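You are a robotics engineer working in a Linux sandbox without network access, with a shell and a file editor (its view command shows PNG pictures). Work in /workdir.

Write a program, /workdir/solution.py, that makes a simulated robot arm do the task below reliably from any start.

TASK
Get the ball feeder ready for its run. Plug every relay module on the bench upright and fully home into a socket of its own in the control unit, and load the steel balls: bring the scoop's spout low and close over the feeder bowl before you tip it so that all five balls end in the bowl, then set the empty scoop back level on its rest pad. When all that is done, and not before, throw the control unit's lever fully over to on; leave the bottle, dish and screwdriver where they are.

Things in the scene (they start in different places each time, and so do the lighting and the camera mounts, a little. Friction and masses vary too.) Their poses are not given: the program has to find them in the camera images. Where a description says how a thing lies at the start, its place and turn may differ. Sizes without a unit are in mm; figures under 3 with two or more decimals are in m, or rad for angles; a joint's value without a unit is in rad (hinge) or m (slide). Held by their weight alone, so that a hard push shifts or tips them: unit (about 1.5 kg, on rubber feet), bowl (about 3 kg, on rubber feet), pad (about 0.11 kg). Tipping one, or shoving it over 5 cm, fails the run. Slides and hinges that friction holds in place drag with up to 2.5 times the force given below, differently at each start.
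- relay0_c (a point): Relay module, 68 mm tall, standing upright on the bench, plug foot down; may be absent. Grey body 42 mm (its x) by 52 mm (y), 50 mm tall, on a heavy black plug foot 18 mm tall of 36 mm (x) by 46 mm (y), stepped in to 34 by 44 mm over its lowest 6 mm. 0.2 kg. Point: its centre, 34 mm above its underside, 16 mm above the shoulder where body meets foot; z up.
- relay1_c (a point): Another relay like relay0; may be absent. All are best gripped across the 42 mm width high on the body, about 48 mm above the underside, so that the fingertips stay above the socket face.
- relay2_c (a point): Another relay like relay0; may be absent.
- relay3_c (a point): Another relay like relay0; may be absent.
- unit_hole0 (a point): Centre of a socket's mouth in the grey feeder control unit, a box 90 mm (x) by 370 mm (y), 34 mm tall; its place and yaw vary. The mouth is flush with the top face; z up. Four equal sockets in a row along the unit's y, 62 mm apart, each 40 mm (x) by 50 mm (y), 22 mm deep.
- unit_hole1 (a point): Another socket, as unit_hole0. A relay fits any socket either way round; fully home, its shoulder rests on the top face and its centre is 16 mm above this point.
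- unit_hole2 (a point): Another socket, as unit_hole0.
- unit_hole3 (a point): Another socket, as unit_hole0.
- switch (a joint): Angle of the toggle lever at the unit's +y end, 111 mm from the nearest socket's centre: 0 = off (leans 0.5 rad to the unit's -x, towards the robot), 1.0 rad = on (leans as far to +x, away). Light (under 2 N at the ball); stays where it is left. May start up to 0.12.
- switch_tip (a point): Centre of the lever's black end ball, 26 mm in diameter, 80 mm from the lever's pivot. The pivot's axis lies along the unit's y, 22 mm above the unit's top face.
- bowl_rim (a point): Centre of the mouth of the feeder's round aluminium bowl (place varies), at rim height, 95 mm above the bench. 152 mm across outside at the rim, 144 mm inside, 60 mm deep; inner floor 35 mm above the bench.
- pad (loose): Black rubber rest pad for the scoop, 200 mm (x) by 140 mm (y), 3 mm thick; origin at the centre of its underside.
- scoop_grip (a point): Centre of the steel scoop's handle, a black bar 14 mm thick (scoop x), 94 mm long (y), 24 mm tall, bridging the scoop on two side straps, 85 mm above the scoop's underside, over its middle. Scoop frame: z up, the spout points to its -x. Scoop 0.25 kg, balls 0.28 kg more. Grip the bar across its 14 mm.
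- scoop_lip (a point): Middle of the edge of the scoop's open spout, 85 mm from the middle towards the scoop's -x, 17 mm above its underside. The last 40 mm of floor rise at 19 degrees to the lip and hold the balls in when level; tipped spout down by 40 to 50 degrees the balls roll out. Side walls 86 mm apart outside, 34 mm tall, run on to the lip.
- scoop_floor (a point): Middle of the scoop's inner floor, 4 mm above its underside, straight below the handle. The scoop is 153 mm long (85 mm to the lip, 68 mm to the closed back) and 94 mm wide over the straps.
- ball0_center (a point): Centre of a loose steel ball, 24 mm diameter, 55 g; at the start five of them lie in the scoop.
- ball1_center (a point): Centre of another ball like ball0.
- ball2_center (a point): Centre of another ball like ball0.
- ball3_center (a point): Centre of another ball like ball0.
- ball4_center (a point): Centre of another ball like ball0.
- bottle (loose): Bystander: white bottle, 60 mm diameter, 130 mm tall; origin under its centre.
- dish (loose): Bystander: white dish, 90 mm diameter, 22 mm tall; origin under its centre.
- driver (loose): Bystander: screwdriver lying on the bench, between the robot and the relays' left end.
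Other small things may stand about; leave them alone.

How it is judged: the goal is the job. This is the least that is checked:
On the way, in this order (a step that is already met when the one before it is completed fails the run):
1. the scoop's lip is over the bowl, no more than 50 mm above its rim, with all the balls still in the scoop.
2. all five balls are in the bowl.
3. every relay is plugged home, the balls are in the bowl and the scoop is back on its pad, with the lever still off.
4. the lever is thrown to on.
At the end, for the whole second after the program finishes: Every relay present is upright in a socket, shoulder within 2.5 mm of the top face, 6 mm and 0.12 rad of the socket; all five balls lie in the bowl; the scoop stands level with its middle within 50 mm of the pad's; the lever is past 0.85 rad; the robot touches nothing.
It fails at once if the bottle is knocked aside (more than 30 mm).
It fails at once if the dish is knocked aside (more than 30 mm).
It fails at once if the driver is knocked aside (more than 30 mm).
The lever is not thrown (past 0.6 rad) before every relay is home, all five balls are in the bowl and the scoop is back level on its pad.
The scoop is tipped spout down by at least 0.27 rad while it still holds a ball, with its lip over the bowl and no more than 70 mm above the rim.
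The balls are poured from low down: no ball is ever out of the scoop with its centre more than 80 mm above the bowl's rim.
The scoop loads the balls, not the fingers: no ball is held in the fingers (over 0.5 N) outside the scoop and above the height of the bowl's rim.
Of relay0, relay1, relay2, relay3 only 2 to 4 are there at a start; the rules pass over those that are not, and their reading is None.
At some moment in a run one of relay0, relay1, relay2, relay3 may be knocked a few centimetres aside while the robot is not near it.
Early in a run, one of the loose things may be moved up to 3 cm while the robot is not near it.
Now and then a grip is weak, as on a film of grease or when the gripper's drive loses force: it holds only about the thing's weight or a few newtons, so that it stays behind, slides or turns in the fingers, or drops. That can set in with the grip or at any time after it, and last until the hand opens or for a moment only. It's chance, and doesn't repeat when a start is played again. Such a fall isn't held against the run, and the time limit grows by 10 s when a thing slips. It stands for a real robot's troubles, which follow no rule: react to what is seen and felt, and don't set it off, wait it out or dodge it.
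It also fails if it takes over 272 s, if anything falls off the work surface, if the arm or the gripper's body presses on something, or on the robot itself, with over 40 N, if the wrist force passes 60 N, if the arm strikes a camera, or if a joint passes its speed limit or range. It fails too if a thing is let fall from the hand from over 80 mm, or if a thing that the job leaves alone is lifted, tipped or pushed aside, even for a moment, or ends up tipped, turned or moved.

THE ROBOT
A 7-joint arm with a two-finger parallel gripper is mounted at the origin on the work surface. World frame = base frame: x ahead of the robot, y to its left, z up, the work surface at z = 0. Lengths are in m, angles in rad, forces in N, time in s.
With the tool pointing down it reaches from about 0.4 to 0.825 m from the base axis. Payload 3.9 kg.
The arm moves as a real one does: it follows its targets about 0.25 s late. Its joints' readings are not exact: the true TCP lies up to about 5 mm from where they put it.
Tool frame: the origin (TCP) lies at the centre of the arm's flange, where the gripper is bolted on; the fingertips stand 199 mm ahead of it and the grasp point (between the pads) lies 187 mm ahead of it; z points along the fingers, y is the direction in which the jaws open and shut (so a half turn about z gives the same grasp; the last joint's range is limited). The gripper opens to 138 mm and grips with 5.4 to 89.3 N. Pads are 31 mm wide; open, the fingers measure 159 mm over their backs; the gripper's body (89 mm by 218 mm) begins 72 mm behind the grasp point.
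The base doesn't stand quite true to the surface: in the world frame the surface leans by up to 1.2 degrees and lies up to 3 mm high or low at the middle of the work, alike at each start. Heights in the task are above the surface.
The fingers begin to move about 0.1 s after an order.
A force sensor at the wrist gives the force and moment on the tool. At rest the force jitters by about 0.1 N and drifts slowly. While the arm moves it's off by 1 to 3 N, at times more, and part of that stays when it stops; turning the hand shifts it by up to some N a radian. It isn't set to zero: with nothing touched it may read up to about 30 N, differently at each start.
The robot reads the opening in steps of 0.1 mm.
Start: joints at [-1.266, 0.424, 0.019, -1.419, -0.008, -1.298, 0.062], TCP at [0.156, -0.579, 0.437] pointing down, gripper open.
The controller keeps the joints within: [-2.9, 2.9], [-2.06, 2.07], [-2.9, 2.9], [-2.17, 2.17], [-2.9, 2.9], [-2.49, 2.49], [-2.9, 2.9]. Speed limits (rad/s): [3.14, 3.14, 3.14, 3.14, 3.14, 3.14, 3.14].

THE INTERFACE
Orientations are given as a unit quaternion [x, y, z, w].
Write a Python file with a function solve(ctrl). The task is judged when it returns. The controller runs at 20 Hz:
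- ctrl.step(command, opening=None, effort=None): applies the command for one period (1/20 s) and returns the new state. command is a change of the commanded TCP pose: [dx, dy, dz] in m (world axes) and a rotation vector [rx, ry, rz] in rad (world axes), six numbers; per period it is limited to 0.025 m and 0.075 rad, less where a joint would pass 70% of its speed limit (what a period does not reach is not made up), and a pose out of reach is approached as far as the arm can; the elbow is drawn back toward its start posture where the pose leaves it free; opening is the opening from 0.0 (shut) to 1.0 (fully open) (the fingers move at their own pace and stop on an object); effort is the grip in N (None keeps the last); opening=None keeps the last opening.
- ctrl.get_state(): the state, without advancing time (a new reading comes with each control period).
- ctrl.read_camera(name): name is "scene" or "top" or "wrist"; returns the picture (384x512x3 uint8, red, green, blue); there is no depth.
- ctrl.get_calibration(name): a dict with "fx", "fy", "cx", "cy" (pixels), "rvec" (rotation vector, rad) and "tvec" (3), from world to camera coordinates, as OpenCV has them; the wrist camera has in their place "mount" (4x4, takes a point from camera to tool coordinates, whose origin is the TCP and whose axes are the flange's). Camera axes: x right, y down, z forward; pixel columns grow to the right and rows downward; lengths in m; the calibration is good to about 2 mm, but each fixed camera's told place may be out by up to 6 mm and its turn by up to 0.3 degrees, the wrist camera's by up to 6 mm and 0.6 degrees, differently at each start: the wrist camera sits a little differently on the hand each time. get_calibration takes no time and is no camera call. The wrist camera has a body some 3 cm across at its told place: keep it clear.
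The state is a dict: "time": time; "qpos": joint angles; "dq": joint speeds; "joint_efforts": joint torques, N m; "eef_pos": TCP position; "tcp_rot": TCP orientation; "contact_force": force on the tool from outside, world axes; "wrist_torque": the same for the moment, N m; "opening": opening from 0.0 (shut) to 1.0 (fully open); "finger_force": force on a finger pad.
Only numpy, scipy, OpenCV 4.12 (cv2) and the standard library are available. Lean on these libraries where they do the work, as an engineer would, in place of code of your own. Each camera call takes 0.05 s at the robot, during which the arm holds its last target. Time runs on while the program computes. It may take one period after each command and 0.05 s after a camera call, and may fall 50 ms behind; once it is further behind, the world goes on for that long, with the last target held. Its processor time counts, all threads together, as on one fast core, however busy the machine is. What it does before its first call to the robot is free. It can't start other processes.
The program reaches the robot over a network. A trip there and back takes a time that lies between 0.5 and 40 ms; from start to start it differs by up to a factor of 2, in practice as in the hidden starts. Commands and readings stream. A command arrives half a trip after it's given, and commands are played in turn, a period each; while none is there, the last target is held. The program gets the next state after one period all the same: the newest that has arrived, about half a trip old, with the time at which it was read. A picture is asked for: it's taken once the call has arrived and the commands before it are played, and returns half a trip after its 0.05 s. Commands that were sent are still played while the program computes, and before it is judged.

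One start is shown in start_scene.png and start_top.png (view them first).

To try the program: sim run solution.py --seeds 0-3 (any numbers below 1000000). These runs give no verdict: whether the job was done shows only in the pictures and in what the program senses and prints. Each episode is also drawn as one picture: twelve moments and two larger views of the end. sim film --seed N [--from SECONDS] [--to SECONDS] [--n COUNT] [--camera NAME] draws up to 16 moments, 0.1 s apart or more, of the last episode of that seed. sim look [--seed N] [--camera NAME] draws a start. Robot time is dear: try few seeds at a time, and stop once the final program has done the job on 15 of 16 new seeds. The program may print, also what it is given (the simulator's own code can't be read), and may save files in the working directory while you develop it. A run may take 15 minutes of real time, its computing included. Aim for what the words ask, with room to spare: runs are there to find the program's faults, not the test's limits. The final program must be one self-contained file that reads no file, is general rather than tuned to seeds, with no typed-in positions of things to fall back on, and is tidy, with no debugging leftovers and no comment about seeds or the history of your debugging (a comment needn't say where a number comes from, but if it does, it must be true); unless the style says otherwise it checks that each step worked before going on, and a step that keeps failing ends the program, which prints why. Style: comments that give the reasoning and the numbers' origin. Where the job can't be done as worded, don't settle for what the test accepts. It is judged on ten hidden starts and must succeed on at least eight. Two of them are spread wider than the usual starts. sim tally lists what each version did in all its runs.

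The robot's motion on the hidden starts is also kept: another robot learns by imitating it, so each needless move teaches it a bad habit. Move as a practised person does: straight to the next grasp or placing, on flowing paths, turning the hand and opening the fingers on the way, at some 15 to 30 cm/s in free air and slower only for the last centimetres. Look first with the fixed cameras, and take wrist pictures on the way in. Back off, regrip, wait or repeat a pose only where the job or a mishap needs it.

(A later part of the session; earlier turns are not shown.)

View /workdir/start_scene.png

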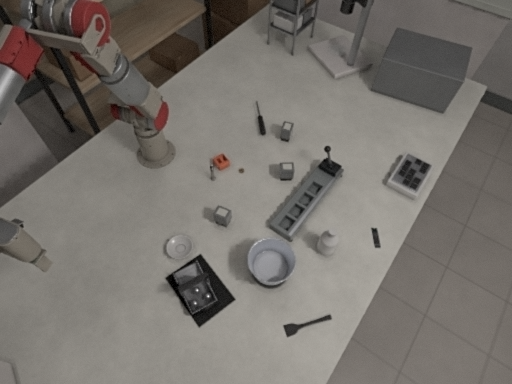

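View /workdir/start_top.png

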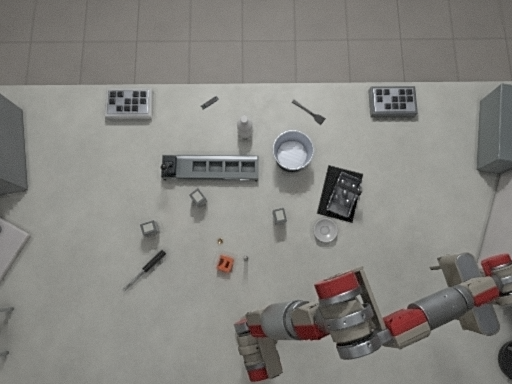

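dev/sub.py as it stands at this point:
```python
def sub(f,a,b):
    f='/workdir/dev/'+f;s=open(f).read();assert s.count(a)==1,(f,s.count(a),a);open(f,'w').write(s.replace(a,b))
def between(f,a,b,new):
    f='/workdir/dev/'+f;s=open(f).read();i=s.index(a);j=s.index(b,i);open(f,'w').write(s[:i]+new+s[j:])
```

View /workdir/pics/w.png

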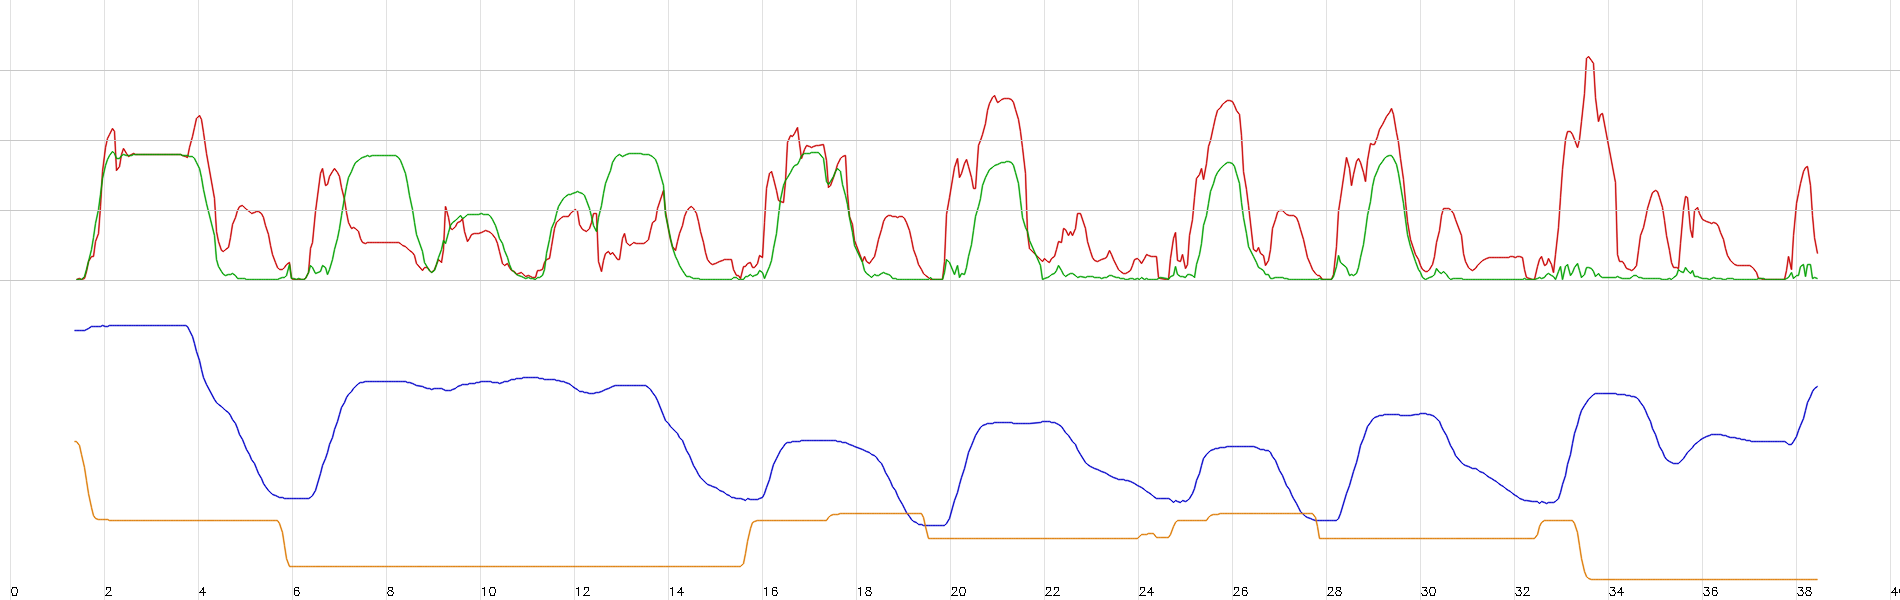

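```bash
cd /workdir; cat > dev/final.sh <<'E'
cd /workdir; cat dev/p1.py dev/p2.py dev/p3.py | sed 's/^    # DEV$//' | grep -v '# DEV' | python3 -c "
import sys,re;s=sys.stdin.read();print(re.sub(r'\n\n\n(    def )',r'\n\n\1',s),end='')" > solution.py
E
bash dev/final.sh; python3 -m pyflakes solution.py 2>&1 | head; awk 'length>120{print FILENAME": "FNR": "length}' solution.py; wc -l solution.py; sed -n '/^# -* the job/,/^    # -* the relays/p' solution.py
```

```bash
cd /workdir; sed -n '/^    # -* the relays/,$p' solution.py
```

```text
solution.py:928:9: local variable 'met' is assigned to but never used
1467 solution.py
# ---------------------------------------------------------------- the job

TRIES = 5
RELAY_TOP = 0.068
RELAY_GRIP = 0.054  # up from the foot; at a socket the gripper's body then clears the 130 mm bottle by 12 mm
HIGH_GRIP = 0.070   # beside the lever: the body, 72 mm higher, then passes over the knob
SEATED = 0.016      # a plugged relay's underside above the bench
BAR_GRIP = 0.080    # 5 mm under the handle's middle, so that the pads cover all of it
HANDLE_TOP = 0.097
PAD_TOP = 0.003
RIM = 0.095
CAMERA_FIELD = 0.06  # along the hand's x, the middle of what the camera sees clear of the gripper's body
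POUR = 0.84         # rad: 48 degrees
GRIP_FORCE = {"relay": 45, "scoop": 70}  # N; the handle has to resist the tipped load's moment too


def gripping(T, height, near_yaw):
    """The hand square above a thing, its jaws along the thing's x, the grasp point `height` up its z."""
    hand = T @ hand_pose(upright((0, 0, height), np.pi / 2))
    if abs(wrap(yaw_of(hand) - near_yaw)) > np.pi / 2:
        hand = hand @ pose(yaw=np.pi)
    return hand_coordinates(hand, near_yaw)


def facing_camera(T, hand_yaw):
    """Of a relay's two equal poses, the one whose +y side faces the wrist camera."""
    return T if np.sin(hand_yaw - yaw_of(T)) > 0 else T @ pose(yaw=np.pi)


def azimuth_of(T):
    return np.arctan2(T[1, 3], T[0, 3])


def hand_yaws(T):
    """The yaws at which the jaws lie along a thing's x and the last joint is well inside its range. That
    joint reads about 0.09 rad when the hand's x points away from the base."""
    yaws = yaw_of(T) + np.pi / 2 + np.pi * np.arange(-3, 3)
    return yaws[abs(azimuth_of(T) - yaws + 0.09) < WRIST_RANGE]


def nearest(values, to):
    return values[np.argmin(abs(values - to))]


def share_along(point, a, b):
    """How far along the way from a to b it comes nearest to the point."""
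    return np.clip((point - a) @ (b - a) / ((b - a) @ (b - a) + 1e-9), 0, 1)


def on_unit(unit, T, margin):
    """Whether T is over the unit's box, widened by the margin."""
    return (abs(within(unit, T[:3, 3])[:2] - [0, 0.052]) < np.add([0.045, 0.185], margin)).all()


def distance_to_path(point, a, b):
    return np.linalg.norm(point - a - share_along(point, a, b) * (b - a))


class Job:
    def __init__(self, ctrl):
        self.ctrl = ctrl
        self.calibration = {name: ctrl.get_calibration(name) for name in ("top", "scene", "wrist")}
        self.bench = Bench()
        self.pad, self.scoop, self.bowl, self.unit, self.loose = self.survey()
        self.mount = self.measure_mount()
        self.arm = Arm(ctrl)
        self.held = None        # the pose in the tool frame of the thing in the jaws
        self.lifted = False     # whether it has left its place
        self.approach_opening = FULL_OPENING  # what the fingers had room for at that place
        self.put_at = None      # the hand's coordinates for setting down a toppled relay
        self.astray = None      # where a thing was last known to be that now has to be looked for
        self.clear = 0.0        # the grasp point must rise to here before the hand moves sideways
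        self.poured = False
        self.balls = []         # those seen in the bowl
        self.plugged = set()    # sockets
        self.confirmed = set()  # those of them that have been looked at again from close by
        self.scoop_seen = self.unit_seen = False  # by the wrist camera
        self.spot = None        # where the last relay stood on the bench: a place known to be free

    def run(self):
        self.retry("Loading the balls", self.load_balls)
        for _ in range(4 + 2 * TRIES):
            if self.loose or self.astray is not None:
                self.retry("Plugging a relay", self.plug_next)
            elif self.all_plugged():
                return self.retry("Throwing the lever", self.throw_lever)
        raise Failure("the relays do not stay in their sockets")

    def retry(self, name, step):
        """Do a step; after a mishap note what became of the held thing, back off and take the step up again."""
        arm = self.arm
        for _ in range(TRIES):
            try:
                return step()
            except Mishap as mishap:
                print(f"{name}: {mishap}.")
                if self.held is not None and not arm.holding:
                    self.astray, self.held = hand_pose(arm.q) @ self.held, None
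                    self.put_at = None
                    arm.opening = 0.066
                self.clear = max(self.clear, min(arm.q[Z] + 0.04, 0.16))
        raise Failure(f"{name} went wrong {TRIES} times")

    # ------------------------------------------------------------ looking

    def fixed_views(self):
        views = []
        for name in ("top", "scene"):
            calibration = self.calibration[name]
            camera = np.linalg.inv(pose(calibration["tvec"]) @ turn(calibration["rvec"]))
            views.append(View(self.ctrl.read_camera(name), calibration, camera))
        return views

    def survey(self):
        """Find the things, to a centimetre or so, anywhere within the arm's reach in front of it. The least
        scores lie between those of the things and those of the best false matches in practice pictures."""
        views = self.fixed_views()

        def search(outline, yaws, cell, frame=pose((0.55, -0.03, 0)), half=(0.32, 0.62)):
            top, scene = (Search(view, outline, frame, half, yaws, cell) for view in views)
            return top.blend(scene, 0.015)

        def locate(name, outline, least, *where):
            T, score = search(outline, *where).best()
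            if score < least:
                raise Failure(f"the fixed cameras do not show the {name}")
            return fit(views[0], outline, T, [4, 4, 0, 0, 0, 0.05], (2, 1.5))[0]

        pad = locate("pad", PAD, 0.7, fan(90, 7.5)[1:], 0.006)
        unit = locate("control unit", UNIT, 0.55, fan(45, 3), 0.005)
        bowl = locate("bowl", BOWL, 0.25, [0], 0.003)
        scoop = locate("scoop", SCOOP, 0.3, fan(68, 4), 0.0025, pose((*pad[:2, 3], PAD_TOP)), 0.06)
        relays = []
        for T, score in search(RELAY, fan(90, 15)[1:], 0.003).peaks(24):
            # The scoop's glints and the sockets can pass for a label.
            on_pad = (abs(within(pad, T[:3, 3])[:2]) < [0.12, 0.09]).all()
            if on_pad or on_unit(unit, T, 0.01) or apart(T, bowl) < 0.09 or np.hypot(*T[:2, 3]) > 0.83:
                continue
            if score > 0.6 and len(relays) < 4:
                relays.append(fit(views[0], RELAY, T, [3, 3, 0, 0, 0, 0.15], (1.5, 1.5))[0])
        if len(relays) < 2:
            raise Failure("the fixed cameras show fewer than two relays")
        return pad, scoop, bowl, unit, relays

    def measure_mount(self):
        """Correct the wrist camera's told mount (out by up to 6 mm and 0.6 degrees) by the open fingers."""
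        calibration = self.calibration["wrist"]
        told = np.array(calibration["mount"])
        view = View(self.ctrl.read_camera("wrist"), calibration, told)
        seen, support = fit(view, HAND, pose(), [3, 3, 3, 0.005, 0.005, 0.005], (32, 14, 8, 4, 2, 2, 1.5), told[:3, 3])
        if support < 0.7:
            raise Failure("the wrist camera does not show the fingers clearly")
        return np.linalg.inv(seen) @ told

    def look(self):
        """A wrist picture with the hand masked out. It may be taken on the move."""
        arm = self.arm
        picture = self.ctrl.read_camera("wrist")
        arm.sense(self.ctrl.get_state())
        hand = arm.pose_at(arm.state["time"] - PICTURE_AGE)
        view = View(picture, self.calibration["wrist"], hand @ self.mount)
        view.hand = hand
        half = arm.gap / 2 / MM
        # The body, the fingers and their carriages, as measured in the pictures.
        view.hide(hand, ((-60, -130, 50), (27.5, 130, 96)))
        for side in (-1, 1):
            view.hide(hand, ((-16, side * (half - 1), 95), (16, side * (half + 13), 200)))
            view.hide(hand, ((-22, side * half, 95), (22, side * (half + 55), 117)))
        return view

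    def look_over(self, T, height, opening, aside=0.0):
        """Bring the camera to a stop over a place, the hand turned by `aside`, and take a picture."""
        arm = self.arm
        yaw = np.clip(arm.goal[YAW] + aside, azimuth_of(T) - 2.3, azimuth_of(T) + 2.3)
        place = T[:2, 3] - CAMERA_FIELD * np.array([np.cos(yaw), np.sin(yaw)])
        place *= np.clip(np.linalg.norm(place), 0.4, 0.78) / np.linalg.norm(place)
        arm.hop(upright((*place, height), yaw), max(self.clear, 0.16))
        arm.run(lambda: arm.q[Z] > self.clear)
        arm.opening = opening
        arm.arrive(0.004)
        return self.look()

    def pass_on(self, error):
        """The fixed cameras err alike for things near each other, so correct those not yet seen from close
        by what the wrist camera found. A larger error than theirs means that the one thing was moved."""
        if np.linalg.norm(error[:2]) < 0.016:
            shift = pose((*error[:2], 0))
            self.loose = [shift @ T for T in self.loose]
            if not self.unit_seen:
                self.unit = shift @ self.unit
            if not self.poured:
                self.bowl = shift @ self.bowl

    def check_hold(self, view, outline, whole, sure, pixels, lean=0.0):
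        """Follow the held thing by an outline, taking a shift of less than `pixels` for the fit's noise. The
        pads fix its x and its turns about y and z, but in a weak grip it can slide along y and z and swing
        about x. So if the support is less than `sure`, search for the `whole` outline in those directions."""
        believed = view.hand @ self.held
        T, support = fit(view, outline, believed, [1, 3, 3, lean, 0, 0.01])
        if support < sure:
            guesses = [Search(view, whole, believed @ pose((0, 0, -sunk)) @ turn((swing, 0, 0), (0, 0, 0.06)),
                              (0.001, 0.025), [0], 0.001).best()
                       for sunk in np.arange(-0.008, 0.033, 0.008) for swing in fan(36, 9)]
            guesses.sort(key=lambda match: -match[1])
            slid, better = best_of(fit(view, whole, guess, [1, 3, 5, 0.05, 0, 0.01]) for guess, _ in guesses[:3])
            T = slid if better > max(0.55, support + 0.12) else believed
        if abs(view.project(apply(T, outline.points)) - view.project(apply(believed, outline.points))).max() > pixels:
            self.held = np.linalg.inv(view.hand) @ T

    def check_scoop(self):
        """A wrist picture in which the held scoop has been checked and masked out."""
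        view = self.look()
        self.check_hold(view, SCOOP, SCOOP, 0.4, 8)
        view.hide(view.hand @ self.held, SCOOP_BOX)
        return view

    def check_relay(self, measure_lean=False):
        """The same for a relay. A true fit has a support of 0.9 or more, one to its long edges alone 0.7."""
        view = self.look()
        whole = held_relay(within(view.hand @ self.held, view.eye))
        if measure_lean:
            self.check_hold(view, whole, whole, 0.88, 0, lean=0.01)
        else:
            self.check_hold(view, LABEL, whole, 0.88, 3)
        view.hide(view.hand @ self.held, RELAY_BOX)
        return view

    # ------------------------------------------------------------ taking hold

    def take_hold(self, T, grip, width, effort, speed=0.12):
        """From just above a thing, finish the way to the grip and shut the jaws on it."""
        arm = self.arm
        arm.move(grip, speed)
        arm.arrive(0.004)
        self.approach_opening = arm.opening
        arm.grip(width, effort)
        self.held = np.linalg.inv(hand_pose(np.r_[arm.q[:3], grip[3:]])) @ T
        self.held[:3, 3] -= [0, self.held[1, 3], 0]  # the jaws have centred it
        self.lifted = False

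    def lift_off(self, *hop, **how):
        """Set off on a hop with the held thing. If the grip is felt to go weak while the thing is still at
        its place, leave it there and grip afresh."""
        arm = self.arm
        place, width = arm.goal, arm.holding
        for _ in range(TRIES):
            arm.hop(*hop, **how)
            arm.run(lambda: self.lifted or arm.weak or arm.q[Z] > place[Z] + 0.003)
            if self.lifted or not arm.weak:
                self.lifted = True
                return
            print("The grip went weak: gripping afresh.")
            # A hand that has begun to rise coasts on. Let go first, or its return could press the thing down.
            arm.halt(raised(place, 3 * max(arm.q[Z] - place[Z], 0)))
            arm.release(self.approach_opening)
            arm.move(place, 0.06)
            arm.run()
            arm.arrive(0.002)
            arm.grip(width, arm.effort)
        raise Failure("the grip stays weak")

    def placing(self, T, near_yaw):
        """The hand's coordinates that put the held thing at T."""
        return hand_coordinates(T @ np.linalg.inv(self.held), near_yaw)

    def set_down(self, goal, beyond, opening):
        """From above the goal, lower the held thing until it is felt to stand, at most `beyond` the goal,
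        and let go. Returns its pose."""
        arm = self.arm
        arm.line_up(raised(goal, 0.012), 0.01, 0.12)
        arm.run(lambda: arm.remaining < 0.1)
        met = arm.feel_down(raised(goal, -beyond), 0.03, arm.usual_force(5), 3.5)
        T, self.held = hand_pose(arm.q) @ self.held, None
        arm.release(opening)
        return T

    # ------------------------------------------------------------ the balls

    def load_balls(self):
        if self.astray is not None:
            self.find_scoop()
        if self.held is None:
            self.take_scoop()
        if not self.poured:
            self.pour()
        self.rest_scoop()
        self.pass_bowl()
        for aside in (0.0, 0.8):
            if len(self.balls) < 5:
                self.count_balls(self.look_over(self.bowl, 0.17, 0.11, aside))
        if len(self.balls) < 5:
            view = self.look_over(self.scoop, 0.16, 0.11)
            if not self.spot_balls(view, apply(self.scoop, [0, 0, 0.016]), 0.06):
                raise Failure(f"only {len(self.balls)} balls are in the bowl, and none is left in the scoop")
            self.poured, self.balls = False, []
            raise Mishap("a ball stayed in the scoop")

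    def take_scoop(self):
        arm = self.arm
        level = self.bench.carries(self.scoop)
        rough = self.bench.lay(self.scoop, PAD_TOP) if level else self.scoop
        # With the camera on the scoop's +y side the pour keeps the last joint near the middle of its range.
        yaw = nearest(hand_yaws(rough), yaw_of(rough) + np.pi / 2)
        arm.opening = 0.06
        arm.hop(gripping(rough, 0.165, yaw), max(self.clear, 0.14))
        arm.run()
        view = self.look()
        guess, _ = Search(view, SCOOP, rough, 0.045, fan(16, 4), 0.002).best()
        tilt = 0 if level else 0.1
        scoop, support = fit(view, SCOOP, guess, [4, 4, 8, tilt, tilt, 0.05])
        if support < 0.45:
            self.astray = rough
            raise Mishap("the scoop is not where it was")
        if level and not self.scoop_seen:
            self.bench.note(scoop @ pose((0, 0, -PAD_TOP)))
            self.pass_on(scoop[:3, 3] - rough[:3, 3])
        self.scoop, self.scoop_seen = scoop, True
        arm.line_up(gripping(scoop, HANDLE_TOP + TIP + 0.012, yaw), 0.008, 0.15)
        self.take_hold(scoop, gripping(scoop, BAR_GRIP, yaw), 0.014, GRIP_FORCE["scoop"])

    def carry_height(self):
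        """The grasp point's least height for the scoop to pass over the bowl's rim, allowing for its tilt."""
        hang = self.held[2, 3] - GRASP
        return self.bench.level(self.bowl) + RIM + 0.006 + hang + 0.05 * abs(np.sin(self.arm.goal[ROLL]))

    def pour(self):
        arm = self.arm
        self.bowl = self.bench.lay(self.bowl)
        # The scoop lies across the line from the base to the bowl, so tipping it needs no more reach and no
        # less. It stays on the pad's side of the bowl unless it had to be gripped the other way round.
        side = np.sign(self.held[0, 1])
        heading = azimuth_of(self.bowl) + (-np.pi / 2 if side > 0 else 1.8)

        def pouring(share):
            """The scoop turns about its lip, which sinks from 32 mm above the rim down to it as the underside
            swings clear, leaving that some 8 mm. The balls go at about half way and so fall some 70 mm. The
            lip is 18 mm short of the middle, since they leave it with some speed."""
            height = RIM + 0.001 + 0.031 * (1 - share) ** 2
            lip = pose(self.bowl[:3, 3] + [0, 0, height], heading) @ pose((0.018, 0, 0))
            scoop = lip @ turn((0, -POUR * share, 0)) @ pose((0.085, 0, -0.017))
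            return self.placing(scoop, heading + side * np.pi / 2)

        # Gently, for only the 13 mm rise to the lip holds the balls in.
        self.lift_off(pouring(0), self.carry_height(), speed=0.2, ramp=0.6, slack=0.01)
        self.check_scoop()
        arm.move(pouring(0), 0.1)
        if arm.run(lambda: arm.weak):
            arm.halt(arm.command)
            self.rest_scoop()
            raise Mishap("the grip went weak, so the scoop was put back")
        view = self.check_scoop()
        guess, _ = Search(view, BOWL, self.bowl, 0.04, [0], 0.002).best()
        bowl, support = fit(view, BOWL, guess, [3, 3, 2, 0, 0, 0], (4, 2, 2))
        if support < 0.3:
            raise Mishap("the wrist camera does not show the bowl under the spout")
        self.bowl = bowl
        level, tipped = pouring(0), pouring(1)
        arm.move(level, 0.08)
        arm.run(lambda: arm.over(level, 0.015), 1.0)
        arm.add(Stroke(tipped - level, 1.7, path=lambda share: pouring(share) - level))
        arm.run(linger=0.6)  # the arm's lag, and time for the last ball to roll out
        self.poured = True
        arm.add(Stroke(level - tipped, 1.4, path=lambda share: pouring(1 - share) - tipped))
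        arm.run(lambda: arm.remaining < 0.35)

    def spot_balls(self, view, middle, half):
        """The balls that lie up to `half` from a point at the height of their centres."""
        balls = []
        for T, score in Search(view, BALL, view.facing(middle), half, [0], 0.001).peaks(6, 0.018):
            ray = T[:3, 3] - view.eye
            ball = view.eye + ray * (middle[2] - view.eye[2]) / ray[2]
            if score > 0.42 and np.linalg.norm(ball - middle) < half:
                balls.append(ball)
        return balls

    def count_balls(self, view):
        """No one picture need show them all: they lie still, so each is known again by its place."""
        for ball in self.spot_balls(view, apply(self.bowl, [0, 0, 0.047]), 0.055):
            if all(np.linalg.norm(ball - known) > 0.017 for known in self.balls):
                self.balls.append(ball)

    def pass_bowl(self):
        """Count the balls in passing. The way to the first relay is bent just enough to bring the bowl's
        floor into the part of the picture that lies beyond the fingertips."""
        arm = self.arm
        start, hover = arm.goal, self.choose_relay()[1]
        via = start + share_along(self.bowl[:2, 3], start[:2], hover[:2]) * (hover - start)
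        frame = pose(via[:3], via[YAW])
        bowl = within(frame, self.bowl[:3, 3])
        via[:3] = apply(frame, bowl - np.clip(bowl, [0.07, -0.04, 0], [0.11, 0.04, 0]))
        clear = max(self.clear, self.headroom(via, hover, 0.05) + TIP + 0.008)
        via[Z] = clear + 0.015
        arm.hop(via, self.clear)
        passing = arm.clock + arm.remaining
        arm.hop(hover, clear, delay=arm.remaining - RAMP)
        arm.run(lambda: arm.clock > passing + 0.05)
        self.count_balls(self.look())

    def rest_scoop(self):
        arm = self.arm
        self.pad = self.bench.lay(self.pad)
        yaw = nearest(hand_yaws(self.pad), yaw_of(self.pad) + np.sign(self.held[0, 1]) * np.pi / 2)

        def resting():
            # A half turn is all the same to the pad.
            pad = self.pad if np.sin(yaw - yaw_of(self.pad)) * self.held[0, 1] > 0 else self.pad @ pose(yaw=np.pi)
            return self.placing(pad @ pose((0, 0, PAD_TOP)), yaw)

        arm.hop(raised(resting(), 0.06), self.carry_height(), slack=0.02)
        arm.run(lambda: arm.remaining < 0.2)
        view = self.check_scoop()
        guess, _ = Search(view, PAD, self.pad, 0.045, fan(12, 4), 0.003).best()
        pad, support = fit(view, PAD, guess, [4, 4, 0, 0, 0, 0.05])
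        if support > 0.5:
            self.pad = pad
        self.scoop = self.set_down(resting(), 0.005, 0.06)
        self.clear = self.scoop[2, 3] + HANDLE_TOP + TIP + 0.01
        if not self.bench.carries(self.scoop):
            self.astray = self.scoop
            raise Mishap("the scoop came to stand on something")

    def find_scoop(self):
        """A dropped scoop stands level, or leans on the bowl, spout up or spout down."""
        for height, aside in ((0.22, 0.0), (0.27, 0.7)):
            view = self.look_over(self.astray, height, 0.11, aside)
            flat = self.bench.lay(self.astray)
            frames = [flat] + [flat @ pose((0, 0, z)) @ turn((0, pitch, 0))
                               for pitch in fan(75, 15) for z in (0.025, 0.05, 0.075, 0.1)]
            guesses = [Search(view, SCOOP, F, 0.1, fan(60 if F is flat else 30, 6), 0.003).best() for F in frames]
            guesses.sort(key=lambda match: -match[1])
            scoop, support = best_of(fit(view, SCOOP, guess, [5, 5, 15, 0.15, 0.15, 0.1], (8, 5, 3, 2, 2))
                                     for guess, _ in guesses[:8])
            if support > 0.55:
                self.scoop, self.astray = scoop, None
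                return
        raise Failure("the scoop cannot be found, or lies so that it cannot be gripped")

    # ------------------------------------------------------------ the relays
```

```text
    # ------------------------------------------------------------ the relays

    def knob(self, angle=0.0):
        """The centre of the lever's ball, 111 mm beyond the first socket."""
        return apply(self.unit, [0.08 * np.sin(angle - 0.5), 0.204, 0.056 + 0.08 * np.cos(angle - 0.5)])

    def seat(self, socket):
        return self.unit @ pose((0, SOCKET_Y[socket] * MM, SEATED))

    def headroom(self, a, b, radius):
        """The z of the tallest thing that a body of this radius may pass on the way from a to b."""
        tall = [(self.bowl[:2, 3], 0.076, RIM), (self.knob()[:2], 0.02, 0.143)]
        return self.bench.level(self.unit) + max([SEATED + RELAY_TOP] + [
            top for at, size, top in tall if distance_to_path(at, a[:2], b[:2]) < radius + size + 0.015])

    def finger_room(self, relay, half_width=0.021):
        """The free width beside a relay's gripped faces, on the tighter side."""
        ring = circle(1, 0, EITHER, 48)[2]
        body = Outline(*rectangle(21, 26, 0, EITHER)).points
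        others = [T for T in self.loose if apart(T, relay) > 0.03] + [self.seat(s) for s in self.plugged]
        points = np.vstack([self.bowl[:3, 3] + 0.076 * ring, self.knob() + 0.013 * ring]
                           + [apply(T, body) for T in others])
        x, y, _ = abs(within(pose(relay[:3, 3], yaw_of(relay)), points)).T
        return x[y < 0.02].min(initial=1.0) - half_width

    def choose_socket(self, start):
        """The quickest (cost, socket, hand yaw). The row is filled from its ends, and by choice with the
        camera over free sockets, where it has the most edges to go by. Past the last socket it has fewest."""
        free = [s for s in range(4) if s not in self.plugged]
        if not free:
            raise Failure("no socket is free")
        options = []
        for socket in (free[0], free[-1]):
            for yaw in hand_yaws(self.seat(socket)):
                ahead = socket - np.sign(np.sin(yaw - yaw_of(self.unit)))
                blind = 0 if ahead in free else 0.5 if ahead < 0 else 2 if self.unit_seen else 6
                seconds = duration((gripping(self.seat(socket), 0, yaw) - start) * [1, 1, 0, 1, 0, 0])
                options.append((seconds + blind, socket, yaw))
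        return min(options)

    def expected(self, relay):
        return self.bench.lay(relay) if self.bench.carries(relay) else relay

    def choose_relay(self):
        """The quickest relay, working towards the lever, and the hand's coordinates for a look from above it.
        One that is hemmed in waits for its neighbours to go; one that is perched on the unit goes first."""
        options = []
        for i, relay in enumerate(self.loose):
            rank = 4 * relay[1, 3] + 10 * (self.finger_room(relay) < 0.021) + 20 * self.bench.carries(relay)
            for yaw in hand_yaws(relay):
                hover = gripping(self.expected(relay), 0.125, yaw)
                seconds = duration((hover - self.arm.goal) * [1, 1, 0, 1, 0, 0]) + self.choose_socket(hover)[0]
                options.append((rank + seconds, i, hover))
        return min(options, key=lambda option: option[0])[1:]

    def plug_next(self):
        if self.astray is not None:
            self.find_relay()
        if self.put_at is not None:
            return self.put_back()
        if self.held is None and self.loose:
            self.take_relay()
        if self.held is not None:
            self.plug()

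    def sight_relays(self, view, rough, level):
        """The relays seen around `rough`, by their places in the list of loose ones. The search reaches
        well beyond the few centimetres that a relay may have been knocked."""
        seen = []
        for guess, score in Search(view, RELAY, rough, 0.09, fan(90, 15)[1:], 0.0025).peaks(3 if level else 1):
            if score > 0.45:
                T, support = (fit(view, RELAY, guess, [3, 3, 6, 0, 0, 0.15], (5, 3, 2)) if level else
                              fit_relay(view, guess, [3, 3, 6, 0.1, 0.1, 0.15]))
                if support > (0.65 if level else 0.5) and all(apart(T, self.seat(s)) > 0.035 for s in self.plugged):
                    seen.append(T)
        if not seen:
            return {}
        pairs = zip(*linear_sum_assignment([[apart(a, b) ** 2 for b in seen] for a in self.loose]))
        return {i: seen[j] for i, j in pairs if apart(self.loose[i], seen[j]) < 0.1}

    def take_relay(self):
        arm = self.arm
        i, hover = self.choose_relay()
        level, rough = self.bench.carries(self.loose[i]), self.expected(self.loose[i])
        if not np.allclose(arm.goal, hover):
            arm.hop(hover, max(self.clear, self.headroom(arm.goal, hover, 0.05) + TIP + 0.008))
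        arm.run(lambda: arm.q[Z] > self.clear)
        arm.opening = 0.066
        arm.run(linger=0.1)
        found = self.sight_relays(self.look(), rough, level)
        self.spot = rough if level else self.spot
        if i not in found:
            self.astray = self.loose.pop(i)
            raise Mishap("the relay is not where it was")
        relay = found[i]
        if level:
            self.pass_on(relay[:3, 3] - rough[:3, 3])
            self.bench.note(relay)
            self.spot = relay = self.bench.square(relay)
        self.loose = [found.get(k, T) for k, T in enumerate(self.loose)]
        yaw = nearest(hand_yaws(relay), hover[YAW])
        grip = gripping(relay, RELAY_GRIP, yaw)
        if level and (abs(within(hand_pose(grip), self.knob())[:2]) < [0.08, 0.13]).all():
            grip = gripping(relay, HIGH_GRIP, yaw)
        # A finger is 13 mm thick; what room is left over is shared between its two sides.
        slack = np.clip((self.finger_room(relay) - 0.013) / 2, 0.003, 0.012)
        arm.opening = 0.042 + 2 * slack
        arm.line_up(gripping(relay, RELAY_TOP + TIP + 0.008, yaw), max(slack / 2, 0.002), 0.15)
        self.take_hold(facing_camera(relay, yaw), grip, 0.042, GRIP_FORCE["relay"])
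        self.loose.pop(i)

    def sight_unit(self, view):
        """Measure the unit afresh. If this view does not show it well, the last sighting stands."""
        for socket in self.plugged:
            view.hide(self.seat(socket), RELAY_BOX)

        def fitted(guess):
            return fit(view, UNIT, guess, [3, 3, 3, 0, 0, 0.015], (5, 3, 2, 2))

        unit, support = fitted(self.unit)
        if support < 0.65 or not self.unit_seen:
            search = Search(view, UNIT, self.bench.lay(self.unit), 0.04, fan(4, 2), 0.002)
            unit, support = best_of([(unit, support)] + [fitted(guess) for guess, _ in search.peaks(3, 0.008)])
        if support < 0.5:
            return
        if not self.unit_seen:
            self.bench.note(unit)
            unit, self.unit_seen = self.bench.square(unit), True
        self.unit = unit

    def plug(self):
        arm = self.arm
        if not self.unit_seen:
            self.unit = self.bench.lay(self.unit)
        _, socket, yaw = self.choose_socket(arm.goal)

        def above(height):
            """The relay this far above home. Its foot meets the socket's mouth at 18 mm."""
            return self.placing(facing_camera(self.seat(socket), yaw) @ pose((0, 0, height)), yaw)

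        clear = self.headroom(arm.goal, above(0), 0.036) + self.held[2, 3] - GRASP + 0.004
        self.lift_off(above(0.088), clear)
        # Here the plain bench is behind the relay's low edge; over the unit the sockets' edges confuse it.
        self.check_relay(measure_lean=True)
        arm.run(linger=0.1)
        self.sight_unit(self.check_relay())
        if not self.unit_seen:
            self.sight_unit(self.look_over(self.unit, 0.2, arm.opening, np.pi / 2))
            raise Mishap("the control unit did not show clearly from above the socket")
        # Plugged neighbours reach to 68 mm and leave 10 mm between the bodies.
        arm.line_up(above(0.076), 0.007, 0.1)
        arm.move(above(0.032), 0.12)
        arm.run(lambda: arm.remaining < 0.1)
        self.sight_unit(self.check_relay())
        rest, nudge = arm.usual_force(4), np.zeros(6)
        gate = above(0.024)[Z], 0.0013  # the foot has 2 mm of play each way
        for attempt in range(4):
            met = arm.feel_down(above(-0.006) + nudge, 0.033, rest, 4.0 if gate else 7.0, gate)
            self.check_relay()
            left = within(self.seat(socket), (hand_pose(arm.q) @ self.held)[:3, 3])
            # Heights are good to about 3 mm, and a caught foot stops 12 mm short (on its step) or 18.
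            if left[2] < 0.009:
                break
            # The mouth's edge pushes a caught foot towards the middle: give way to it.
            sideways = np.linalg.norm(met[:2])
            if sideways > 0.5:
                nudge[:2] += 0.001 * met[:2] / sideways
            if attempt % 2:
                arm.move(above(0.028), 0.06)
                arm.arrive(0.003)
                self.sight_unit(self.check_relay())
                gate = above(0.024)[Z], 0.001
            else:
                arm.move(np.r_[(above(0) + nudge)[:2], arm.goal[2:]], 0.05)
                arm.run(linger=0.2)
                gate = None
        else:
            # Most likely it sits askew in the fingers. Stood on the bench it squares itself.
            self.put_at = self.placing(facing_camera(self.spot, yaw), yaw)
            raise Mishap("the relay does not go into its socket")
        self.held = None
        if left[2] < 0.0045:
            self.plugged.add(socket)
        else:
            # It is in, but wedged by a lean in the fingers. Let go, it drops home; that has to be looked at.
            self.astray = self.seat(socket)
        self.clear = self.seat(socket)[2, 3] + RELAY_TOP + TIP + 0.008
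        arm.release(0.06)

    def covered_sockets(self, view):
        """The free sockets whose mouths do not show whole. The rest are masked out, for the floor of an
        empty socket can pass for a label."""
        if on_unit(self.unit, self.astray, 0.06):
            self.sight_unit(view)
        covered = []
        for socket in set(range(4)) - self.plugged:
            support = fit(view, MOUTH, self.seat(socket), [1, 1, 0, 0, 0, 0], (2,))[1]
            if support > 0.85:
                view.hide(self.seat(socket), ((-19, -24, 18), (19, 24, 18)))
            elif view.sees(apply(self.seat(socket), [[0, 0, 0.018]]))[0]:
                covered.append(socket)
        return covered

    def dropped_relays(self, view, sockets):
        """The (pose, merit) of whatever looks like a relay that is not accounted for. It may stand or lie, on
        the bench or on the unit, or lean any way with its foot in a socket's mouth or against something."""
        matches = []
        for z, width in product((0, 0.034), (None, *LYING)):
            outline, yaws = (LYING[width], fan(180, 10)) if width else (RELAY, fan(90, 10))
            for guess, score in Search(view, outline, self.bench.lay(self.astray, z), 0.16, yaws[1:], 0.002).peaks(4):
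                if score > 0.5 and on_unit(self.unit, guess, 0.01) == (z > 0):
                    # The body's side is almost square, so for a lying one try the foot at each of its edges.
                    guesses = [guess @ pose(yaw=a) @ laid(width) for a in fan(180, 90)[1:]] if width else [guess]
                    tilt = 0.05 if width or z else 0
                    matches.append((best_of(fit_relay(view, T, [3, 3, 3, tilt, tilt, 0.1]) for T in guesses), score))
        likeliest, _ = best_of([(self.astray, 0)] + [match for match, _ in matches if match[1] > 0.55])
        feet = [self.seat(socket) @ pose((0, 0, 0.015)) for socket in sockets] + [self.bench.lay(likeliest, 0.015)]
        leaning = [Search(view, RELAY, foot @ pose(yaw=way) @ turn((tilt, 0, 0)), 0.034, fan(90, 12)[1:], 0.002).best()
                   for foot in feet for way in fan(180, 30)[1:] for tilt in (0.25, 0.5, 0.75, 1.0)]
        for guess, score in sorted(leaning, key=lambda match: -match[1])[:20]:
            matches.append((fit_relay(view, guess, [3, 3, 7, 0.2, 0.2, 0.1]), score))
        known = self.loose + [self.seat(s) for s in self.plugged]
        return [(T, 2 * support + score) for (T, support), score in matches
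                if support > 0.65 and all(apart(T @ pose((0, 0, 0.034)), other) > 0.04 for other in known)]

    def find_relay(self):
        """Look from up to three sides. True matches have a merit of 2.2 or more as a rule, false ones less."""
        matches = [(None, 1.9)]
        for height, aside in ((0.18, 0.0), (0.18, 1.2), (0.27, -2.0)):
            view = self.look_over(self.astray, height, 0.11, aside)
            covered = self.covered_sockets(view)
            for socket in covered:
                T, support = fit_relay(view, self.seat(socket), [2, 2, 5, 0, 0, 0.03])
                if support > 0.7 and abs(within(self.seat(socket), T[:3, 3])).max() < 0.006:
                    self.astray = None
                    return self.plugged.add(socket)
            matches += self.dropped_relays(view, covered)
            relay, merit = best_of(matches)
            if merit > 2.25:
                break
        if relay is None:
            raise Failure("a relay cannot be found, or lies so that it cannot be gripped")
        if tilt_of(relay) > 0.2:
            return self.take_fallen(relay)
        self.astray = None
        self.loose.append(relay)

    def take_fallen(self, relay):
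        """Pick up a relay that leans or lies, to stand it at the place it came from. The jaws take it near its
        top by the two faces that are most nearly plumb, the hand as upright as that allows."""
        arm = self.arm
        self.astray = relay
        # Turn its frame so that those faces are at +-x and its top hangs over towards +y.
        quarters = min(range(4), key=lambda k: (relay @ pose(yaw=k * np.pi / 2))[2, 1])
        quarter_turns, width = pose(yaw=quarters * np.pi / 2), 0.052 if quarters % 2 else 0.042
        hang = np.arctan2(-(relay @ quarter_turns)[2, 1], relay[2, 2])

        def hand(height):
            at = relay @ quarter_turns @ pose((0, 0, 0.052)) @ turn((hang, 0, 0))
            return gripping(at, height, nearest(hand_yaws(at), arm.goal[YAW]))

        arm.hop(hand(0.085), max(self.clear, self.headroom(arm.goal, hand(0), 0.05) + TIP + 0.008))
        arm.opening = width + 0.024
        arm.arrive(0.005)
        seen, support = fit_relay(self.look(), relay, [2, 2, 2] + [0.05] * 3)
        if support < 0.55:
            raise Mishap("the fallen relay does not lie as it did")
        relay = seen
        arm.line_up(hand(0.05), 0.005, 0.1)
        self.take_hold(relay @ quarter_turns, hand(0), width, GRIP_FORCE["relay"], speed=0.05)
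        self.astray = None

        def putting(side):
            """Across the line to the base, where the arm can lean either way. The hand takes back 60 % of the
            lean and the heavy foot the rest, 31 degrees at most: it would right the relay from over 40."""
            standing = self.bench.lay(pose(self.spot[:3, 3], azimuth_of(self.spot) + (side - 1) * np.pi / 2))
            edge = np.array([0, 0.043 - width / 2, 0])
            return self.placing(standing @ turn((-0.4 * hang, 0, 0), edge), azimuth_of(self.spot))

        def room(q):
            body = hand_pose(q)[:2, 3]
            return min(np.linalg.norm(body - at[:2])
                       for at in [self.knob(), self.bowl[:3, 3]] + [T[:3, 3] for T in self.loose])

        self.put_at = max((putting(side) for side in (-1, 1)), key=room)

    def put_back(self):
        arm = self.arm
        goal = self.put_at
        self.lift_off(raised(goal, 0.06), self.headroom(arm.goal, goal, 0.1) + HIGH_GRIP + 0.005)
        arm.run(lambda: arm.remaining < 0.2)
        self.set_down(goal, 0.01, arm.holding + 0.022)
        self.astray, self.put_at, self.clear = self.spot, None, 0.11
        arm.run(linger=0.5)  # it has to settle on its foot before the fingers leave

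    def all_plugged(self):
        """On the way to the lever, check with the fixed cameras that each relay is still in its socket.
        If neither shows its label, it is looked for from close by. In practice pictures a label scores
        0.89 or more and an empty socket 0.73 at most."""
        arm = self.arm
        hover = raised(self.pushing(-0.2), 0.075)
        arm.hop(hover, max(self.clear, hover[Z] - 0.015), slack=0.02)
        arm.run(lambda: arm.q[Z] > self.clear)
        arm.opening = 0.0
        arm.run(lambda: arm.remaining < 0.15)
        views = self.fixed_views()
        for socket in self.plugged - self.confirmed:
            score = [Search(view, LABEL, self.seat(socket), 0.021, [0], 0.002).best()[1] for view in views]
            if max(score) < 0.8:
                self.plugged.remove(socket)
                self.confirmed.add(socket)
                self.astray = self.seat(socket)
                return False
        return True

    # ------------------------------------------------------------ the lever

    def pushing(self, angle):
        """The shut fingers, 21 mm thick, with their back against the lever's ball. They can grip it hard
        enough to jam the lever, so they rise as the ball rolls on them, and up to 5 mm more: whatever slip is
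        left then pulls the lever along, upwards before the top of its arc and downwards after."""
        yaw = nearest(hand_yaws(pose(self.knob(), yaw_of(self.unit))), self.arm.goal[YAW])
        rise = 0.013 * angle + 0.005 * np.sin(np.pi * angle) - 0.013
        return upright(self.knob(angle) - 0.0235 * self.unit[:3, 0] + [0, 0, rise], yaw)

    def lever_angle(self):
        """Only the unit's sides are in sight here, so they correct no more than its x, which is what counts."""
        view = self.look()
        unit, support = fit(view, UNIT_SIDES, self.unit, [2, 0, 0, 0, 0, 0], (4, 2, 2))
        if support > 0.5:
            self.unit = unit
        guess, score = best_of(Search(view, KNOB, view.facing(self.knob(angle)), 0.008, [0], 0.001).best()
                               for angle in np.linspace(0, 1, 7))
        if score < 0.4:
            raise Mishap("the wrist camera does not show the lever's ball")
        x, _, z = within(self.unit, fit(view, KNOB, guess, [2, 2, 0, 0, 0, 0], (3, 2))[0][:3, 3])
        return np.arctan2(x, z - 0.056) + 0.5

    def throw_lever(self):
        arm = self.arm
        if arm.goal[Z] < self.knob(0.5)[2] + TIP + 0.015:
            self.leave_lever()
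        # A run-up of 0.2 rad has the hand moving along the arc by the time it meets the ball.
        first = min(self.lever_angle(), 0.9) - 0.2
        arm.line_up(raised(self.pushing(first), 0.06), 0.005, 0.1)
        arm.move(self.pushing(first), 0.15)
        arm.run(lambda: arm.remaining < 0.2)
        begin, last = arm.goal, self.pushing(0.88)
        arm.add(Stroke(last - begin, 1.5, path=lambda share: self.pushing(first + share * (0.88 - first)) - begin))
        arm.run(lambda: arm.remaining < 0.25)
        # Some 6 N at the ball would begin to tip the unit, so creep up to the stop and feel for it.
        arm.move(self.pushing(1.01), 0.02, ramp=0.25)
        arm.run(lambda: arm.remaining < 0.3)
        rest = arm.usual_force(6)
        if arm.run(lambda: (rest - arm.force) @ self.unit[:3, 0] > 2.5, 0.4):
            arm.halt(arm.q)
        self.leave_lever()
        if self.lever_angle() < 0.92:
            raise Mishap("the lever is not fully over")

    def leave_lever(self):
        arm = self.arm
        arm.move(arm.goal - np.r_[0.012 * self.unit[:3, 0], 0, 0, 0], 0.06)
        arm.move(raised(arm.goal, 0.06), delay=0.25)
        arm.run(linger=0.2)


def solve(ctrl):
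    cv2.setNumThreads(1)
    try:
        Job(ctrl).run()
        print("The feeder is ready.")
    except Failure as failure:
        print(f"Stopped: {failure}.")
```

```bash
cd /workdir/dev; python3 - <<'E'
from sub import *
sub('p3.py','''        if support < 0.3:
            raise Mishap("the wrist camera does not show the bowl under the spout")
        self.bowl = bowl
''','''        if support > 0.3:  # else the fixed cameras' place stands: the mouth is 58 mm wider than the scoop
            self.bowl = bowl
''')
between('p3.py','    def lever_angle','        guess, score = best_of(Search(view, KNOB','''    def look_at_lever(self):
        """Only the unit's sides are in sight here, so they correct no more than its x, which is what counts."""
        view = self.look()
        unit, support = fit(view, UNIT_SIDES, self.unit, [2, 0, 0, 0, 0, 0], (4, 2, 2))
        self.say("sides", within(self.unit, unit[:3, 3]), support)  # DEV
        if support > 0.5:
            self.unit = unit
        return view

    def lever_angle(self):
        view = self.look_at_lever()
''')
sub('p3.py','''        # A run-up of 0.2 rad has the hand moving along the arc by the time it meets the ball.
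        first = min(self.lever_angle(), 0.9) - 0.2
''','''        self.look_at_lever()
        first = -RUN_UP
''')
sub('p3.py','self.pushing(-0.2)','self.pushing(-RUN_UP)')
s=open('p3.py').read()
s=s.replace("        first = -RUN_UP\n","").replace("self.pushing(first), 0.06","self.pushing(-RUN_UP), 0.06").replace("arm.move(self.pushing(first)","arm.move(self.pushing(-RUN_UP)").replace("self.pushing(first + share * (0.88 - first))","self.pushing(share * (0.88 + RUN_UP) - RUN_UP)")
s=s.replace('''        arm.add(Stroke(last - begin, 1.5, path=lambda share: self.pushing(share * (0.88 + RUN_UP) - RUN_UP) - begin))''','''        arm.add(Stroke(last - begin, 1.5, path=lambda share: self.pushing(share * (0.88 + RUN_UP) - RUN_UP) - begin))''')
open('p3.py','w').write(s)
between('p3.py','RELAY_GRIP = 0.054','GRIP_FORCE =','''RELAY_GRIP = 0.054   # up from the foot; at a socket the gripper's body then clears the 130 mm bottle by 12 mm
HIGH_GRIP = 0.070    # beside the lever: the body, 72 mm higher, then passes over the knob
SEATED = 0.016       # a plugged relay's underside above the bench
BAR_GRIP = 0.080     # 5 mm under the handle's middle, so that the pads cover all of it
HANDLE_TOP = 0.097
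PAD_TOP = 0.003
RIM = 0.095
CAMERA_FIELD = 0.06  # along the hand's x, the middle of what the camera sees clear of the gripper's body
POUR = 0.84          # rad: 48 degrees, near the top of the stated 40 to 50
RUN_UP = 0.2         # rad before the lever's off: the hand is moving along the arc when it meets the ball
''')
sub('p3.py','met = arm.feel_down(raised(goal, -beyond)','arm.feel_down(raised(goal, -beyond)')
sub('p3.py','(arm.q - goal)[:3], met)','(arm.q - goal)[:3])')
sub('p3.py','def finger_room(self, relay, half_width=0.021):','def finger_room(self, relay):')
sub('p3.py','min(initial=1.0) - half_width','min(initial=1.0) - 0.021')
sub('p3.py','''at the height of their centres."""''','''at the height of their centres. In practice pictures
        shadows and glints score under 0.4 as a rule, and balls 0.44 or more."""''')
between('p3.py','        self.held = None        #','        self.astray = None ','''        self.held = None        # the pose in the tool frame of the thing in the jaws
        self.lifted = False     # whether it has left its place
        self.room = 0.0         # the opening that the fingers had room for at that place
        self.put_at = None      # the hand's coordinates for standing the held relay on the bench again
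''')
s=open('p3.py').read().replace('self.approach_opening','self.room').replace('def room(q)','def clearance(q)').replace('key=room','key=clearance');open('p3.py','w').write(s)
E
cd ..; bash dev/final.sh; python3 -m pyflakes solution.py; awk 'length>120' solution.py; grep -n "DEV\|say(\|seed" solution.py
cat > dev/batch.sh <<'E'
cd /workdir; for s in "$@"; do sim run solution.py --seeds $s > data/f_$s.txt 2>&1 & done; wait; for s in "$@"; do grep -v "^1 run\|printed" data/f_$s.txt | sed 's/(forces smoothed.*limit)//'; done
E
bash dev/batch.sh 100 101 102; sim tally | tail -2
```

```text
seed 100: ran (50.61 s, 1.18 s of it while the program computed)
  peaks : {'wrist_N': 19.77, 'joint_speed': 0.51}
    The grip went weak: gripping afresh.
    The feeder is ready.
seed 100 drawn, picture: /workdir/pics/film_69_100.png
seed 101: ran (59.49 s, 1.14 s of it while the program computed)
  peaks : {'wrist_N': 11.82, 'joint_speed': 0.48}
    The feeder is ready.
seed 101 drawn, picture: /workdir/pics/film_70_101.png
seed 102: ran (57.82 s, 1.21 s of it while the program computed)
  peaks : {'wrist_N': 8.92, 'joint_speed': 0.52}
    The feeder is ready.
seed 102 drawn, picture: /workdir/pics/film_68_102.png
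version 43, dev/run_10.py: 1 runs, on seeds 10; peak wrist force 14 N, highest fall 62 mm, largest shift of a thing to be left alone 0 mm
version 44, solution.py as it stands: 3 runs, on seeds 100-102; peak wrist force 20 N, highest fall 47 mm, largest shift of a thing to be left alone 0 mm
```

View /workdir/pics/film_69_100.png

```bash
cd /workdir; bash dev/batch.sh 103 104 105; sim tally | tail -1; python3 -c "
import cv2;print(cv2.imread('pics/film_69_100.png').shape)"
```

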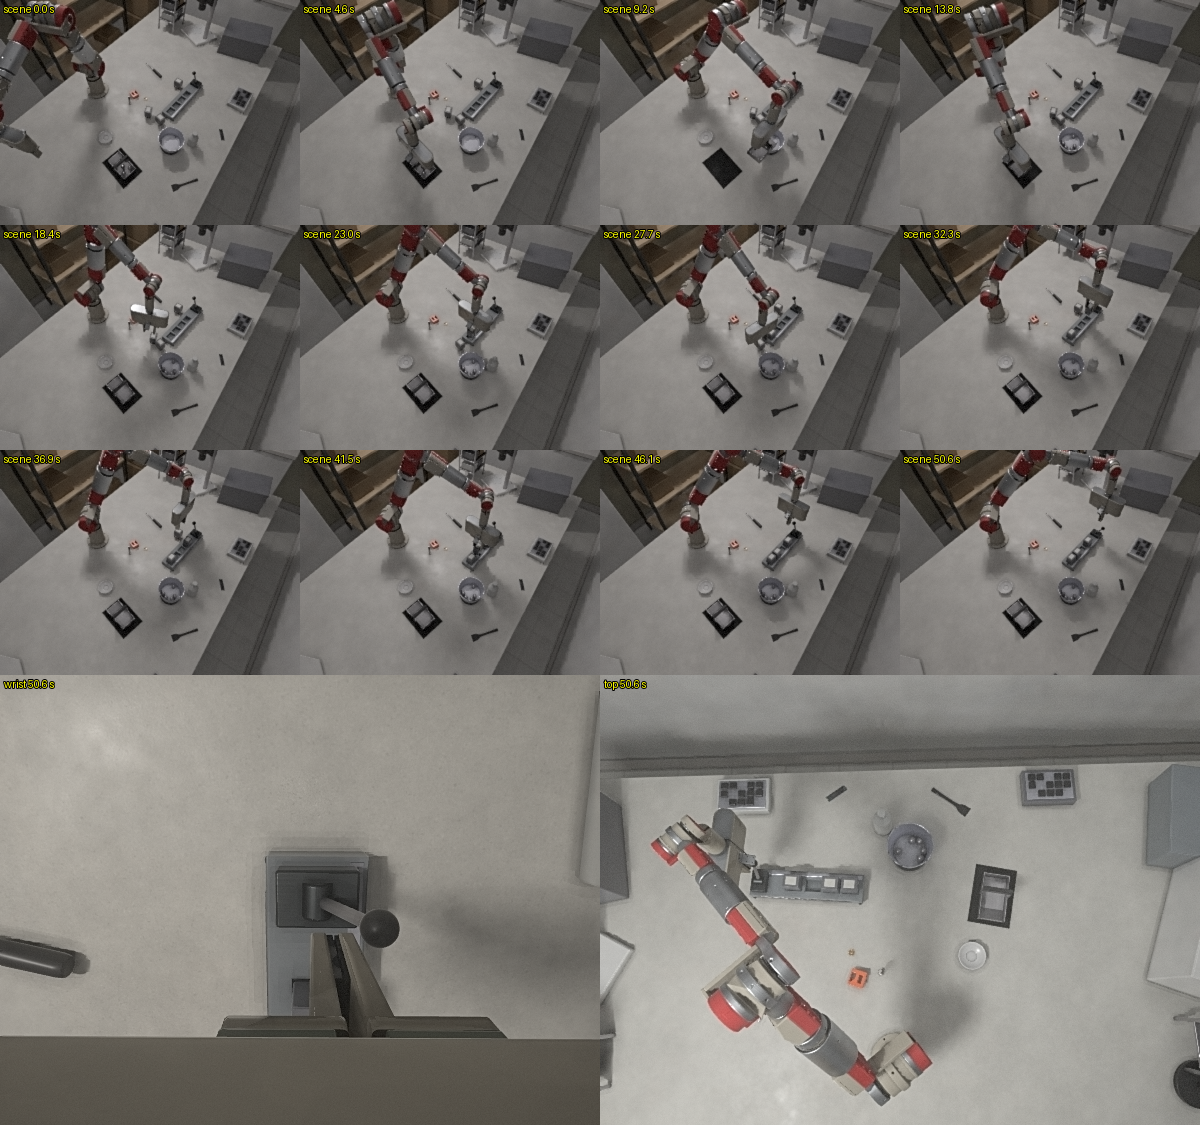

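```text
seed 103: ran (63.28 s, 1.3 s of it while the program computed)
  peaks : {'wrist_N': 19.34, 'joint_speed': 0.48}
    The grip went weak: gripping afresh.
    The grip went weak: gripping afresh.
    The feeder is ready.
seed 103 drawn, picture: /workdir/pics/film_73_103.png
seed 104: ran (58.37 s, 1.16 s of it while the program computed)
  peaks : {'wrist_N': 14.16, 'joint_speed': 0.47}
    The grip went weak: gripping afresh.
    The feeder is ready.
seed 104 drawn, picture: /workdir/pics/film_72_104.png
seed 105: ran (40.94 s, 1.32 s of it while the program computed)
  peaks : {'wrist_N': 14.98, 'joint_speed': 0.42}
    The feeder is ready.
seed 105 drawn, picture: /workdir/pics/film_71_105.png
version 44, solution.py as it stands: 6 runs, on seeds 100-105; peak wrist force 20 N, highest fall 58 mm, largest shift of a thing to be left alone 0 mm
(1125, 1200, 3)
```

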